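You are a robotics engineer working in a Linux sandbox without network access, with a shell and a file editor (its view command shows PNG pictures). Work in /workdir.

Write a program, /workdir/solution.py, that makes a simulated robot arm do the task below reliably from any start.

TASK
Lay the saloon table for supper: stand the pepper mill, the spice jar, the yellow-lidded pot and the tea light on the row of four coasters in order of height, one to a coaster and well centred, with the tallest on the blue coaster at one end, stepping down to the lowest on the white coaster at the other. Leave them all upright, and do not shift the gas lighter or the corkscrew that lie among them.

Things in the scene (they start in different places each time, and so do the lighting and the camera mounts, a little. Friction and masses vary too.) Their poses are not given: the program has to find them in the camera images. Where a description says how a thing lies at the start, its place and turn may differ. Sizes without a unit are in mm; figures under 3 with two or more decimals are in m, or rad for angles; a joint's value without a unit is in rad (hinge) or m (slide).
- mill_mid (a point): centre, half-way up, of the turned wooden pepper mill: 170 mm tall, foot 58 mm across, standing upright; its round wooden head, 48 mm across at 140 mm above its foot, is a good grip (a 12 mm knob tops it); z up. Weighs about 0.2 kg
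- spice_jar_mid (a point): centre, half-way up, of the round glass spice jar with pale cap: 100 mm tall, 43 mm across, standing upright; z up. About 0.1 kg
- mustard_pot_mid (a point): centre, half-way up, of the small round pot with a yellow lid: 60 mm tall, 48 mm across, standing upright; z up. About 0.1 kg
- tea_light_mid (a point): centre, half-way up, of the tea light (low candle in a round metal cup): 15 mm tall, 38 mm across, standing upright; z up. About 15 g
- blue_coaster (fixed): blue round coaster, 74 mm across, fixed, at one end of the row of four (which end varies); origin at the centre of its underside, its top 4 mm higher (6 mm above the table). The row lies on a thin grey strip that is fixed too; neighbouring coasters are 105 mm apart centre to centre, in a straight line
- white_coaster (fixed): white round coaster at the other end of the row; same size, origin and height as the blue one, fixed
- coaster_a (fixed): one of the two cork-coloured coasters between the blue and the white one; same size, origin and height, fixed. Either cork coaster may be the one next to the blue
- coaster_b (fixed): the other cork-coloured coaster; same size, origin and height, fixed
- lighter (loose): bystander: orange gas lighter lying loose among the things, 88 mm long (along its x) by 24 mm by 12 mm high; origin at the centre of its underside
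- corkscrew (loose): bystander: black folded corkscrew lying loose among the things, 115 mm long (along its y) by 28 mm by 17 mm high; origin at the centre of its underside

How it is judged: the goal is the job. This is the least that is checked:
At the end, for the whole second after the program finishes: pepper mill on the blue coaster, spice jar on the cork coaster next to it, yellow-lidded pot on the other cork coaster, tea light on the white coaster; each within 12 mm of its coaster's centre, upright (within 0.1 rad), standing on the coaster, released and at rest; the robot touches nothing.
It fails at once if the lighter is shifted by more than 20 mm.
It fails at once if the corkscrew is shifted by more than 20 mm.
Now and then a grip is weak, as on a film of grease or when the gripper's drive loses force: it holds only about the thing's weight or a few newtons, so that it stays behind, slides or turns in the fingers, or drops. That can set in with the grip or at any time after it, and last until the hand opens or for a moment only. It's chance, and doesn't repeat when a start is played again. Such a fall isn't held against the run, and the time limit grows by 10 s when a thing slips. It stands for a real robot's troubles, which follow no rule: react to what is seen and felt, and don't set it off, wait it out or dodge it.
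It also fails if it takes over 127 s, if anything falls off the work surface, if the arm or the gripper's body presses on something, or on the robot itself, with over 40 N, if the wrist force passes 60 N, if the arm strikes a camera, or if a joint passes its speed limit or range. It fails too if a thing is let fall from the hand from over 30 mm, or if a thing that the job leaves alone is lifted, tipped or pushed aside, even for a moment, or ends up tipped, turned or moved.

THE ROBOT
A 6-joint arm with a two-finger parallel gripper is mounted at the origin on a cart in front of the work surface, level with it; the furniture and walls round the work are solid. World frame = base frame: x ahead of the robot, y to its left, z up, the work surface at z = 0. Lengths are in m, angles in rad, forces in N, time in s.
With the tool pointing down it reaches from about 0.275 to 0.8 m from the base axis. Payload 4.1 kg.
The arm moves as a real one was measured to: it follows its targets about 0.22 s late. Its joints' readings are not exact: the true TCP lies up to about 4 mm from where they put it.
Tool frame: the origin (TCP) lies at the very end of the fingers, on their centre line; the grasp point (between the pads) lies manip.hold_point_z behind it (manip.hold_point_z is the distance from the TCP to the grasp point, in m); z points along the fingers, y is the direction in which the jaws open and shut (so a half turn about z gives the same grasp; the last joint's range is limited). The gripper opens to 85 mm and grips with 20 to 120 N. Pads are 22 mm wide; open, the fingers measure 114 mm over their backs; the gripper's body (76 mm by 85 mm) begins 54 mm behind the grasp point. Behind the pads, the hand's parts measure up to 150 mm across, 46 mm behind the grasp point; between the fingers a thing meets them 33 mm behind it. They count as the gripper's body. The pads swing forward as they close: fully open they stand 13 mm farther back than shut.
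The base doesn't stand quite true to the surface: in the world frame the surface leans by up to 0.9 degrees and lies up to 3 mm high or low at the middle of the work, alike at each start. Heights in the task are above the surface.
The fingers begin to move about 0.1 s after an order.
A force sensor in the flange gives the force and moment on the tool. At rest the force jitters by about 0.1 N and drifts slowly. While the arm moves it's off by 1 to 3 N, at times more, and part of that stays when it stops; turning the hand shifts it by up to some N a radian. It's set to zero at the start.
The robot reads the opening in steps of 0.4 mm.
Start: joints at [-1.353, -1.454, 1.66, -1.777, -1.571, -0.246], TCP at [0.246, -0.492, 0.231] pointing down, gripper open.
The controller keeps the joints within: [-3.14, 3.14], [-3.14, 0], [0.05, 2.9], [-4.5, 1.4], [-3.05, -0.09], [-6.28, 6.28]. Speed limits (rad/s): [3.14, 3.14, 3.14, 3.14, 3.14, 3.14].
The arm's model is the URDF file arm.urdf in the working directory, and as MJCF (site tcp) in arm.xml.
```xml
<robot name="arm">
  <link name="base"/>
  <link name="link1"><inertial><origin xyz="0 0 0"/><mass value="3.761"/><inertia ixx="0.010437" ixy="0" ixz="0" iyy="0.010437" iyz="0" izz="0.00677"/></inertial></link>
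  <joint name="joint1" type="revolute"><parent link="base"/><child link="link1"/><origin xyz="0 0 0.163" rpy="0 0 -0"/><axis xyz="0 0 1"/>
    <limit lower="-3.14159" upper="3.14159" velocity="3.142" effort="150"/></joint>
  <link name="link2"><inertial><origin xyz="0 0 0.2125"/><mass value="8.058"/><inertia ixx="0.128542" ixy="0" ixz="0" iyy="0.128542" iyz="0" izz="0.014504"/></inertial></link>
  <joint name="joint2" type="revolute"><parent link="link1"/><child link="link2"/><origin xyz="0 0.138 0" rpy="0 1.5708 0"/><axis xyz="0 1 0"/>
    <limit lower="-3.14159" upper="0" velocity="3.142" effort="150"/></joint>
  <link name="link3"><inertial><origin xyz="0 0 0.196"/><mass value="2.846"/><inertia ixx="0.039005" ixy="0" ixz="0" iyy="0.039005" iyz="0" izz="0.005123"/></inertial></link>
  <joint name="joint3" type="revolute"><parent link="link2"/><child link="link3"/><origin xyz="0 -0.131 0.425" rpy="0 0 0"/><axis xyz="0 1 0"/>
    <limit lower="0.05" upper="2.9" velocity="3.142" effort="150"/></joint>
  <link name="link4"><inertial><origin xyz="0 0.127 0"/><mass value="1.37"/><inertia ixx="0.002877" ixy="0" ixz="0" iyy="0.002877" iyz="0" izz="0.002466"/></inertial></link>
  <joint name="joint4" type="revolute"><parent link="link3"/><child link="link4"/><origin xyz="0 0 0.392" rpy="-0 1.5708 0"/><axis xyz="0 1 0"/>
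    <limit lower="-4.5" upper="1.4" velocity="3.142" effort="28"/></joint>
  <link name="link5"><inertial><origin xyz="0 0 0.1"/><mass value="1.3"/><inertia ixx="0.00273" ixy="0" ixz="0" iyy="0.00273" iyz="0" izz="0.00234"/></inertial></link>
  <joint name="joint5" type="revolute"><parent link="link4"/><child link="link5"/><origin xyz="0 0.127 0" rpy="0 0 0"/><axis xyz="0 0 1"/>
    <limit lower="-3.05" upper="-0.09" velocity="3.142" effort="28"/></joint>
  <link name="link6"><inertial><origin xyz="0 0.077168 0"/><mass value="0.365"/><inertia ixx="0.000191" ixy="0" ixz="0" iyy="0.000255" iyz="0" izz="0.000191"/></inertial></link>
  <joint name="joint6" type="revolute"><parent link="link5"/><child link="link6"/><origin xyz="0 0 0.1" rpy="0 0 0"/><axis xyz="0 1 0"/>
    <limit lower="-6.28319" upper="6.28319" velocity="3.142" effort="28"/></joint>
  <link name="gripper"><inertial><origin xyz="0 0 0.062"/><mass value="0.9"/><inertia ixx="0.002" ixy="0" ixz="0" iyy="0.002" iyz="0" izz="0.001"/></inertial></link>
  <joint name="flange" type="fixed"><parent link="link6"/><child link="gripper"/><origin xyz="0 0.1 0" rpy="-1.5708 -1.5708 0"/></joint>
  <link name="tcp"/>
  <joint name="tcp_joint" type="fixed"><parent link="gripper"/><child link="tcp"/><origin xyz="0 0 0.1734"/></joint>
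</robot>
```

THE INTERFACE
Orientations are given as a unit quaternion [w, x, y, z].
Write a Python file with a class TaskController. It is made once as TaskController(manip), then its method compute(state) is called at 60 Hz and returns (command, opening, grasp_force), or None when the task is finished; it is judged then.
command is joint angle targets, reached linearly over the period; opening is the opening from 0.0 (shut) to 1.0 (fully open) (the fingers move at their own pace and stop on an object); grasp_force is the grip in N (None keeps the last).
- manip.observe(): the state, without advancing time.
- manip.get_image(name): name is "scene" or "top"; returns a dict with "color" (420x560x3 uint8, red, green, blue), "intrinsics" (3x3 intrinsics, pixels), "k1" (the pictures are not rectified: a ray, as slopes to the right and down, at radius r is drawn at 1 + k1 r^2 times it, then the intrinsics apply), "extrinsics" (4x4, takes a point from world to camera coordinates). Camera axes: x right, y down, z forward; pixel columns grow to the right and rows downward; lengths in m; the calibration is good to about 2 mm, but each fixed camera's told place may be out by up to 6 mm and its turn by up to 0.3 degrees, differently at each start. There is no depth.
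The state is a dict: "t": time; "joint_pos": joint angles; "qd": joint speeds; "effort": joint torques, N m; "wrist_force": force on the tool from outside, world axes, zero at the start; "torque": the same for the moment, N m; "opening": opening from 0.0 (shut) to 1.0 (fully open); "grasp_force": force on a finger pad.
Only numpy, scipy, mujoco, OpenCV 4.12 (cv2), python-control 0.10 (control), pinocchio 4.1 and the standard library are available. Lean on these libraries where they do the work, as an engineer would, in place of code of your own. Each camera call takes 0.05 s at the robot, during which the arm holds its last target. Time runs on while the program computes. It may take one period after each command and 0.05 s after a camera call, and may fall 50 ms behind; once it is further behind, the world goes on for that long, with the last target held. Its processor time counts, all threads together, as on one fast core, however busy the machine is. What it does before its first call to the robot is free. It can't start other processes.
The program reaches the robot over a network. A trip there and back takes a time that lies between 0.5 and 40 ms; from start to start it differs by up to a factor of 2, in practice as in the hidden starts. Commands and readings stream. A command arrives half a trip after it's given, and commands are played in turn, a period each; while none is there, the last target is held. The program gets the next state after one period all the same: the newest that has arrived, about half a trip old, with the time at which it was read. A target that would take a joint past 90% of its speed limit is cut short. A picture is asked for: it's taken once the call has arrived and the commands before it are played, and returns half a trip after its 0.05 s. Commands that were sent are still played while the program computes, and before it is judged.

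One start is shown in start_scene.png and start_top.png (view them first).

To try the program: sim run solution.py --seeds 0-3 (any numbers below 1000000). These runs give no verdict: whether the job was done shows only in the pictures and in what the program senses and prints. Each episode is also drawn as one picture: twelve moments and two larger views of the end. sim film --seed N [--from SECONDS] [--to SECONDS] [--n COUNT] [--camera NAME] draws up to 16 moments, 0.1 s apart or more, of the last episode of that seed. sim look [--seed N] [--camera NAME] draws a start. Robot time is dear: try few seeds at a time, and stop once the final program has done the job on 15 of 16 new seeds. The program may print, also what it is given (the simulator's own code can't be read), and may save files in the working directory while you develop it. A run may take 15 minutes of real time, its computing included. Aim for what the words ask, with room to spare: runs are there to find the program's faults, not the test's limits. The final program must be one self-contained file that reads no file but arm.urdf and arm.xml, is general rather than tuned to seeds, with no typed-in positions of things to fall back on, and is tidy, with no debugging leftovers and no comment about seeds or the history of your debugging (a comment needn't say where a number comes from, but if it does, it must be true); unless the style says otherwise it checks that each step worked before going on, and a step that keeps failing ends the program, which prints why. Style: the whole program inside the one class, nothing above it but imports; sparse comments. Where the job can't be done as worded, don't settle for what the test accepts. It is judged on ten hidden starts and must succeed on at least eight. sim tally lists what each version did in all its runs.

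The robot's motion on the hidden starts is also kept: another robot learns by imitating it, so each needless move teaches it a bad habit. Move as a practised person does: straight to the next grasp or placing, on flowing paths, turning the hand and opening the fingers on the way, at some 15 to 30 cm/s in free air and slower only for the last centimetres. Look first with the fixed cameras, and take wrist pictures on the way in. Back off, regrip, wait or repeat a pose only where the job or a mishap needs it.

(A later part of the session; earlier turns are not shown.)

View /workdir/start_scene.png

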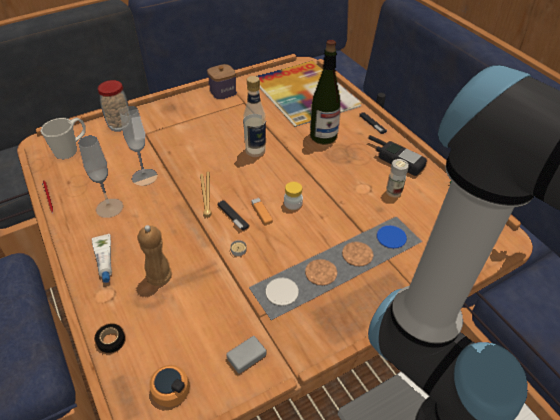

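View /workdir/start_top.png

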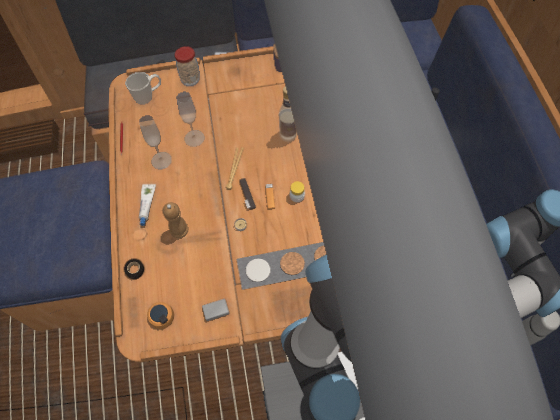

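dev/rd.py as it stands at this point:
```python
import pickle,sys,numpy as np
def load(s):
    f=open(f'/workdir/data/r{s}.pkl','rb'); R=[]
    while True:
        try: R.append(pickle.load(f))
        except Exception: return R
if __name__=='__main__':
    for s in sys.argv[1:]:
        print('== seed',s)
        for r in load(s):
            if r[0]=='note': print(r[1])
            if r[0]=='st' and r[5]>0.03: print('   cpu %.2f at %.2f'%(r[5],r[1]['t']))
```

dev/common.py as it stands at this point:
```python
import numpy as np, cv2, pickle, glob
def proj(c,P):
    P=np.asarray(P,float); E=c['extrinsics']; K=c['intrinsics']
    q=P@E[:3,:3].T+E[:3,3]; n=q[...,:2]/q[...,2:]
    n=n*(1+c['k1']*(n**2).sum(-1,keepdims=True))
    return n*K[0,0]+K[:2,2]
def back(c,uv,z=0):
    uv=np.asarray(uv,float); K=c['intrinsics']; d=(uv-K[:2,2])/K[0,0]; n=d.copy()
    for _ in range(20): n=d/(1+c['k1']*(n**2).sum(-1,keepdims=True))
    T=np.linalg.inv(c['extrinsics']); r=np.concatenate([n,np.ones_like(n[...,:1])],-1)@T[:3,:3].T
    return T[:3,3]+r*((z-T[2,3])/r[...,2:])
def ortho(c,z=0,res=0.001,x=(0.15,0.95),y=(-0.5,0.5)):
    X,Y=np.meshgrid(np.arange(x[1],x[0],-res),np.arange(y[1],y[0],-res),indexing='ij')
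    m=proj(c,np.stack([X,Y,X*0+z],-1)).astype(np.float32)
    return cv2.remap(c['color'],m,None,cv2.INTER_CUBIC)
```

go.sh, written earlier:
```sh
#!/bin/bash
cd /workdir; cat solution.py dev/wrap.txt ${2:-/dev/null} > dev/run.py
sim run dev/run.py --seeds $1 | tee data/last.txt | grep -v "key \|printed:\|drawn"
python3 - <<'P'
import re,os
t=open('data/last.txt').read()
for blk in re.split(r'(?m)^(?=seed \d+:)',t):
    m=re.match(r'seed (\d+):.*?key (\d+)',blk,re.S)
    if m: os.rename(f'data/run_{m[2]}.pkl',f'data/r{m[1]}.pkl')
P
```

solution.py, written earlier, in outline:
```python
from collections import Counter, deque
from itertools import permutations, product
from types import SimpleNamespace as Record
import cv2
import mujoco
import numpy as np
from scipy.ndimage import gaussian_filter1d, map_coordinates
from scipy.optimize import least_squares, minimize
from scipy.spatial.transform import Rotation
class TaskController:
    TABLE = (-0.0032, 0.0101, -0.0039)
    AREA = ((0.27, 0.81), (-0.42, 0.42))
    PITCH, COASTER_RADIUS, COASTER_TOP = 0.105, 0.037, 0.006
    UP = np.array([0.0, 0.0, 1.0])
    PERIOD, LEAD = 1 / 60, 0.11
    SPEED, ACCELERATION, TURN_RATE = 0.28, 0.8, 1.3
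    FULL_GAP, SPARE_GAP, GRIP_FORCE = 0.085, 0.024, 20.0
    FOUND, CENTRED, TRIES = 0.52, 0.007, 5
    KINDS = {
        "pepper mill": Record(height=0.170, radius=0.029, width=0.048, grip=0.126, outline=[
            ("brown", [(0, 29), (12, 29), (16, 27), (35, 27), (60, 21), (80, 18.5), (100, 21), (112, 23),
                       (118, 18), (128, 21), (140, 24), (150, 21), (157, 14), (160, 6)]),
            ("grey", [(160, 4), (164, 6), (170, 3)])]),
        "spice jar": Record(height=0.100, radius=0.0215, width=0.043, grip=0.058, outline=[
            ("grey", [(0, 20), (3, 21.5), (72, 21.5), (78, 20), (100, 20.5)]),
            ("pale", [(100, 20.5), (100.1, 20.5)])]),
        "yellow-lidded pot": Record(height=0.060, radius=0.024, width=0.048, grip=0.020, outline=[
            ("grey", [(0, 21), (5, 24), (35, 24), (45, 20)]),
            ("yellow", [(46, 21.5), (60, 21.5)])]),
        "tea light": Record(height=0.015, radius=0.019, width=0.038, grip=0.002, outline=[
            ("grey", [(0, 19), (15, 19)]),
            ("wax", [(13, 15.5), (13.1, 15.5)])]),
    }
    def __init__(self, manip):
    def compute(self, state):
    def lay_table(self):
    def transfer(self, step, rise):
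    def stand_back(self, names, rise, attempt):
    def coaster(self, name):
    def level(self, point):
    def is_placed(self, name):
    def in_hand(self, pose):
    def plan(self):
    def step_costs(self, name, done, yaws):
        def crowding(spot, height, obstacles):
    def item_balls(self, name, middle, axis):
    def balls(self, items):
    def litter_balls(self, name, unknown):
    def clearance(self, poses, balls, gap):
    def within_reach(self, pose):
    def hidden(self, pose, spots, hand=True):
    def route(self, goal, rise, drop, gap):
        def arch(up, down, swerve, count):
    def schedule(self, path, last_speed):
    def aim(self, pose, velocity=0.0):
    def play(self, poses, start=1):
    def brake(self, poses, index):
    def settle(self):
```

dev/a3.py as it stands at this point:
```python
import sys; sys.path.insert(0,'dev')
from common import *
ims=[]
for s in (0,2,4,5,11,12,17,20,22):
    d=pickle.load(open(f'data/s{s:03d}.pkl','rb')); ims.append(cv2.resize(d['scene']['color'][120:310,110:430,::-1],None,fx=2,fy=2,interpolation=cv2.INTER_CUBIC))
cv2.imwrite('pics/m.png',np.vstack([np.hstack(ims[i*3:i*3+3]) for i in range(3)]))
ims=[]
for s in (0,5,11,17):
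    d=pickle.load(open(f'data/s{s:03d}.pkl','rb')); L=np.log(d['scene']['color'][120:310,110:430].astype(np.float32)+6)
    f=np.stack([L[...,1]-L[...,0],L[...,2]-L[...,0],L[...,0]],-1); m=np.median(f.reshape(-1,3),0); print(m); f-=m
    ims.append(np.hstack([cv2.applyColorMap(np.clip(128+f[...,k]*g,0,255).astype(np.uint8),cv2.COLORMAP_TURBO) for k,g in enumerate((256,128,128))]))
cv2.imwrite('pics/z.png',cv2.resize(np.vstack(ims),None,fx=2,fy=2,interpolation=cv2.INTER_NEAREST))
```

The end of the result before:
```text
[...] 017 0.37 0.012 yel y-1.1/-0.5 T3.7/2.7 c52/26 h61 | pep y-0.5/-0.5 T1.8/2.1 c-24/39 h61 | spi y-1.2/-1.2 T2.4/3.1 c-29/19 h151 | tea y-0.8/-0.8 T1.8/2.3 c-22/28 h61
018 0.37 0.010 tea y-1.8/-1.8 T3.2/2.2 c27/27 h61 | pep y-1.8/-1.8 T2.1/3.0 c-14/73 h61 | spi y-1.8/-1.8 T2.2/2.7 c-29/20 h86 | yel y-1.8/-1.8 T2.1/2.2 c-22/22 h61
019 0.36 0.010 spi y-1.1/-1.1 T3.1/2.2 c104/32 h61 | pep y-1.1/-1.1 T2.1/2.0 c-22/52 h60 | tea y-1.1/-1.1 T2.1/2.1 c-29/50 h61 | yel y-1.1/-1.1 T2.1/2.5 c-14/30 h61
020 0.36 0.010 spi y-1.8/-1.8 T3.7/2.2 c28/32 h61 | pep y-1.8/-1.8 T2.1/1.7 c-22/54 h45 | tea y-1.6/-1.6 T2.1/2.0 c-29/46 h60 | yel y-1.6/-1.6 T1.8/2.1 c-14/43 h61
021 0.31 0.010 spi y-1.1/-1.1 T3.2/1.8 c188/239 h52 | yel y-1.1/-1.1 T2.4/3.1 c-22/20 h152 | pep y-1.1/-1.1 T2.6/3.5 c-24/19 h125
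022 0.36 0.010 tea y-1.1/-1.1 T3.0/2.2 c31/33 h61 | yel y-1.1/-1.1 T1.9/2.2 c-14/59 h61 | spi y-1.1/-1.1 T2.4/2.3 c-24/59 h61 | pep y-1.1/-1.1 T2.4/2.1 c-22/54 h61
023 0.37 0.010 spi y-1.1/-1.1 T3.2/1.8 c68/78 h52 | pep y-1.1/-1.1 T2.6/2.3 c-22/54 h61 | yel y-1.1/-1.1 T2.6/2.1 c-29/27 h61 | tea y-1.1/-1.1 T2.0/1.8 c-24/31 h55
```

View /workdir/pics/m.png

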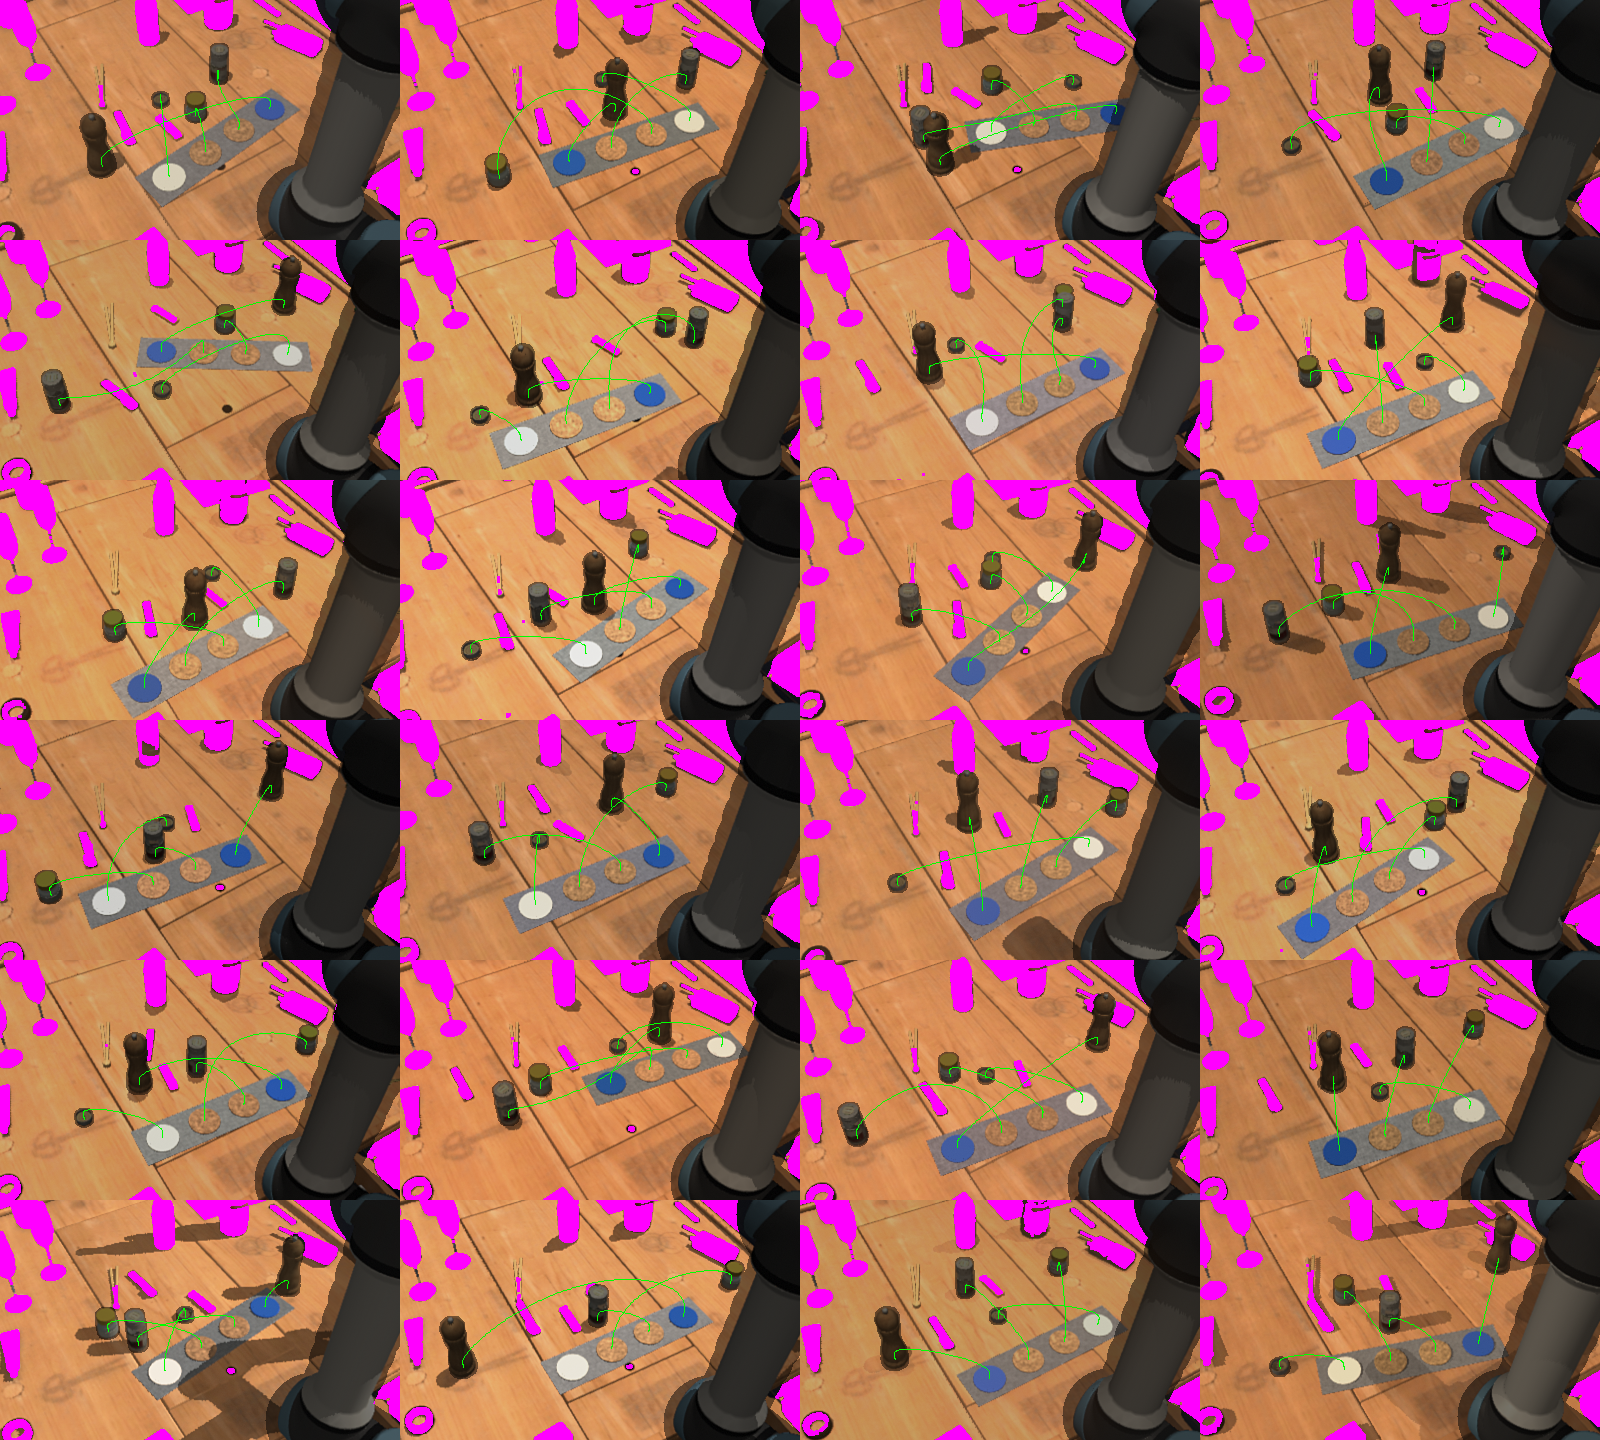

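```bash
cd /workdir; dev/go.sh 0-1; python3 dev/rd.py 0 1; tail -3 data/last.txt
```

```text
seed 0: ran (24.62 s, 0.38 s of it while the program computed)
  peaks (forces smoothed over 0.04 s; joint_speed as a share of its limit): {'wrist_N': 5.2, 'joint_speed': 0.26}
    All four items stand on their coasters.
    t=23.2 FINAL {'yel': ([-2.6, 3.8], 0.83), 'pep': ([-1.7, -1.2], 0.74), 'spi': ([0.4, -1.9], 0.67), 'tea': ([-0.2, 0.6], 0.62)}
seed 1: ran (24.84 s, 0.49 s of it while the program computed)
  peaks (forces smoothed over 0.04 s; joint_speed as a share of its limit): {'wrist_N': 14.38, 'joint_speed': 0.27}
    All four items stand on their coasters.
    t=23.5 FINAL {'pep': ([-0.5, 0.3], 0.83), 'yel': ([-1.0, 1.7], 0.84), 'tea': ([0.8, 0.7], 0.7), 'spi': ([1.0, -1.6], 0.71)}
2 run
== seed 0
   items pep[561. 243.] 0.73/1.0 spi[ 654.1 -138.8] 0.79/1.0 yel[576.3 -17.1] 0.88/1.0 tea[663.9  31.3] 0.82/1.0
0.06 step namespace(name='yellow-lidded pot', pick_yaw=np.float64(-1.1069899595299533), place_yaw=np.float64(-1.1069899595299533))
   cpu 0.39 at 0.00
2.57 hand None
3.85 fingers 0.0 -> 46.2 force 19.9 at [576.5 -17.2  20.4]
3.92 hand [ 2.8  -0.52]
   items pep[562.9 249.3] 0.73/1.0 spi[ 656.5 -132.5] 0.79/1.0 tea[666.2  37.6] 0.83/1.0
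   cpu 0.05 at 3.85
6.03 fingers 72.0 -> 71.3 force 0.0 at [467.5  34.4  26.5]
6.09 hand [-0.11 -0.3 ]
   items pep[562.5 249.4] 0.72/1.0 spi[ 656.  -132.4] 0.79/1.0 tea[665.7  37.7] 0.82/1.0 yel[467.5  34.4] 0.00/0.0?
6.09 step namespace(name='pepper mill', pick_yaw=np.float64(-1.1069899595299535), place_yaw=np.float64(-1.1069899595299535))
   cpu 0.09 at 6.03
8.78 fingers 0.0 -> 47.3 force 20.2 at [562.7 249.4 126.3]
8.84 hand None
   items spi[ 656.  -132.4] 0.79/1.0 tea[665.7  37.7] 0.82/1.0 yel[464.5  38.5] 0.85/1.0
   cpu 0.04 at 8.78
12.09 fingers 72.0 -> 71.7 force 0.0 at [ 493.4 -173.5  132.5]
12.15 hand None
   items spi[ 656.  -132.4] 0.79/1.0 tea[665.7  37.7] 0.82/1.0 yel[464.8  38.3] 0.84/1.0 pep[ 493.4 -173.5] 0.00/0.0?
12.15 step namespace(name='spice jar', pick_yaw=np.float64(-1.1069899595299537), place_yaw=np.float64(-1.1069899595299537))
   cpu 0.06 at 12.09
14.52 fingers 0.0 -> 41.2 force 23.4 at [ 656.1 -132.4   58.1]
14.58 hand None
   items tea[665.7  37.7] 0.82/1.0 yel[464.8  38.3] 0.84/1.0 pep[ 493.4 -173.5] 0.00/0.0?
   cpu 0.05 at 14.52
17.00 fingers 67.0 -> 66.6 force 0.0 at [480.4 -69.5  64.4]
17.06 hand [ 0.13 -0.12]
   items tea[665.7  37.8] 0.82/1.0 yel[464.8  38.4] 0.84/1.0 pep[ 493.4 -173.5] 0.00/0.0? spi[480.4 -69.5] 0.00/0.0?
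17.06 step namespace(name='tea light', pick_yaw=np.float64(-0.9760902656303793), place_yaw=np.float64(-0.9760902656303793))
   cpu 0.06 at 17.00
19.44 fingers 0.0 -> 36.2 force 19.9 at [665.8  37.8   2.2]
19.51 hand [0.12 0.16]
   items yel[465.2  38.3] 0.86/1.0 pep[ 493.4 -173.5] 0.00/0.0? spi[480.4 -69.5] 0.00/0.0?
   cpu 0.05 at 19.44
22.09 fingers 62.0 -> 61.6 force 0.0 at [454.  138.6   8.3]
22.15 hand None
   items yel[465.2  38.3] 0.86/1.0 pep[ 493.4 -173.5] 0.00/0.0? spi[480.4 -69.5] 0.00/0.0? tea[454.  138.6] 0.00/0.0?
   cpu 0.06 at 22.09
23.32 hand [-0.65 -0.8 ]
   items yel[464.1  38.4] 0.83/1.0 pep[ 491.8 -174.6] 0.74/0.8 spi[480.5 -71.3] 0.67/1.0 tea[453.2 139. ] 0.62/1.0
   cpu 0.04 at 23.25
== seed 1
   items pep[602.9 -31. ] 0.81/1.0 spi[ 597.1 -246.7] 0.86/1.0 yel[555.8 297.3] 0.90/1.0 tea[709.9 -59.4] 0.75/0.7
0.06 step namespace(name='pepper mill', pick_yaw=np.float64(-1.1070375148653013), place_yaw=np.float64(-1.1070375148653013))
   cpu 0.38 at 0.00
2.46 hand [-0.94 -0.17]
   cpu 0.04 at 2.40
3.86 fingers 0.0 -> 47.3 force 20.5 at [601.8 -32.2 126.3]
3.92 hand [ 0.22 -0.42]
   items spi[ 595.1 -247.1] 0.86/1.0 yel[553.8 296.8] 0.90/1.0 tea[707.7 -59.8] 0.75/0.7
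   cpu 0.04 at 3.86
6.32 fingers 72.0 -> 71.7 force 0.0 at [515.  143.2 132.4]
6.38 hand [ 0.04 -0.72]
   items spi[ 594.4 -246.6] 0.86/1.0 yel[552.7 297.3] 0.90/1.0 tea[706.8 -59.2] 0.75/0.7 pep[515.  143.3] 0.00/0.0?
6.38 step namespace(name='yellow-lidded pot', pick_yaw=np.float64(-1.1070375148653016), place_yaw=np.float64(-1.1070375148653016))
   cpu 0.09 at 6.32
8.85 fingers 0.0 -> 46.2 force 20.1 at [553.  297.4  20.4]
8.91 hand None
   items spi[ 594.4 -246.6] 0.86/1.0 tea[706.8 -59.2] 0.75/0.7 pep[513.5 144.1] 0.83/0.9
   cpu 0.07 at 8.85
12.39 fingers 72.0 -> 71.3 force 0.0 at [490.6 -64.7  26.2]
12.45 hand [-0.25  0.02]
   items spi[ 594.3 -246.8] 0.86/1.0 tea[706.9 -59.6] 0.84/1.0 pep[513.6 143.8] 0.83/1.0 yel[490.5 -64.7] 0.00/0.0?
12.45 step namespace(name='tea light', pick_yaw=np.float64(-1.1070375148653018), place_yaw=np.float64(-1.1070375148653018))
   cpu 0.07 at 12.39
14.82 fingers 0.0 -> 36.2 force 20.1 at [707.1 -59.6   2.2]
14.88 hand [0.17 0.49]
   items spi[ 594.8 -247. ] 0.86/1.0 pep[513.9 143.8] 0.83/1.0 yel[489.9 -63.8] 0.80/0.7
   cpu 0.05 at 14.82
17.32 fingers 62.0 -> 61.3 force 0.0 at [ 479.2 -169.3   10.8]
17.38 hand None
   items spi[ 594.8 -247. ] 0.86/1.0 pep[514.  143.8] 0.84/1.0 yel[489.9 -63.4] 0.84/1.0 tea[ 479.2 -169.4] 0.00/0.0?
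17.38 step namespace(name='spice jar', pick_yaw=np.float64(-1.2379372087648766), place_yaw=np.float64(-1.2379372087648766))
   cpu 0.04 at 17.32
19.49 fingers 0.0 -> 41.2 force 21.4 at [ 594.9 -247.1   58.2]
19.55 hand None
   items pep[514.  143.7] 0.84/1.0 yel[489.8 -63.5] 0.84/1.0 tea[ 480.7 -169.2] 0.54/0.9
   cpu 0.04 at 19.49
22.50 fingers 67.0 -> 66.3 force 0.0 at [502.6  39.3  64.1]
22.57 hand [ 0.07 -0.3 ]
   items pep[513.8 144. ] 0.82/1.0 yel[490.  -63.1] 0.86/1.0 tea[ 480.5 -169.1] 0.54/0.9 spi[502.6  39.3] 0.00/0.0?
   cpu 0.05 at 22.50
23.54 hand [-0.05 -0.25]
   items pep[513.6 144.1] 0.83/1.0 yel[489.7 -63.2] 0.84/1.0 tea[ 479.7 -168.5] 0.70/1.0 spi[503.4  37.9] 0.71/1.0
   cpu 0.04 at 23.48
seed 0 drawn, picture: /workdir/pics/film_32_0.png
seed 1 drawn, picture: /workdir/pics/film_32_1.png
2 run
```

View /workdir/pics/film_32_0.png

```bash
cd /workdir; cat > dev/hands.py <<'E'
import sys; sys.path.insert(0,'.'); sys.path.insert(0,'dev')
from common import *
from rd import load
from solution import TaskController as T
np.set_printoptions(suppress=True,linewidth=200,precision=2)
ims=[]
for s in sys.argv[1:]:
    c=T(None); pics=[r for r in load(s) if r[0]=='pic']; c.correction=pics[-1][4]
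    for k,r in enumerate(pics):
        st=r[3]; q=st['joint_pos']-0.05*st['qd']; v=c.analyse('scene',r[2],q); P,R=c.forward(q)
        if k==0: continue
        sh=c.hand_shape(P,R,st['opening']*.085); sc,d,shown=c.match(v,v.clear,sh,6)
        cor=c.project(v.cam,P+[0,0,.03]).round().astype(int)-55
        im=r[2]['color'].copy(); im[v.clear==0]//=2
        z=cv2.resize(im[cor[1]:cor[1]+110,cor[0]:cor[0]+110,::-1],None,fx=3,fy=3,interpolation=cv2.INTER_CUBIC)
        lab=np.zeros(z.shape[:2],np.uint8); c.paint(v.cam,sh,lab,lambda a:200,cor,3); z[cv2.Canny(lab,50,100)>0]=(0,255,0)
        cv2.putText(z,f'{st["t"]:.1f} {sc:.2f} {shown:.2f} {d}',(2,15),0,0.5,(255,255,255)); ims.append(cv2.resize(z,(330,330)))
while len(ims)%5: ims.append(ims[0]*0)
cv2.imwrite('pics/m.png',np.vstack([np.hstack(ims[i:i+5]) for i in range(0,len(ims),5)]))
E
python3 dev/hands.py 0 1
```

View /workdir/pics/m.png

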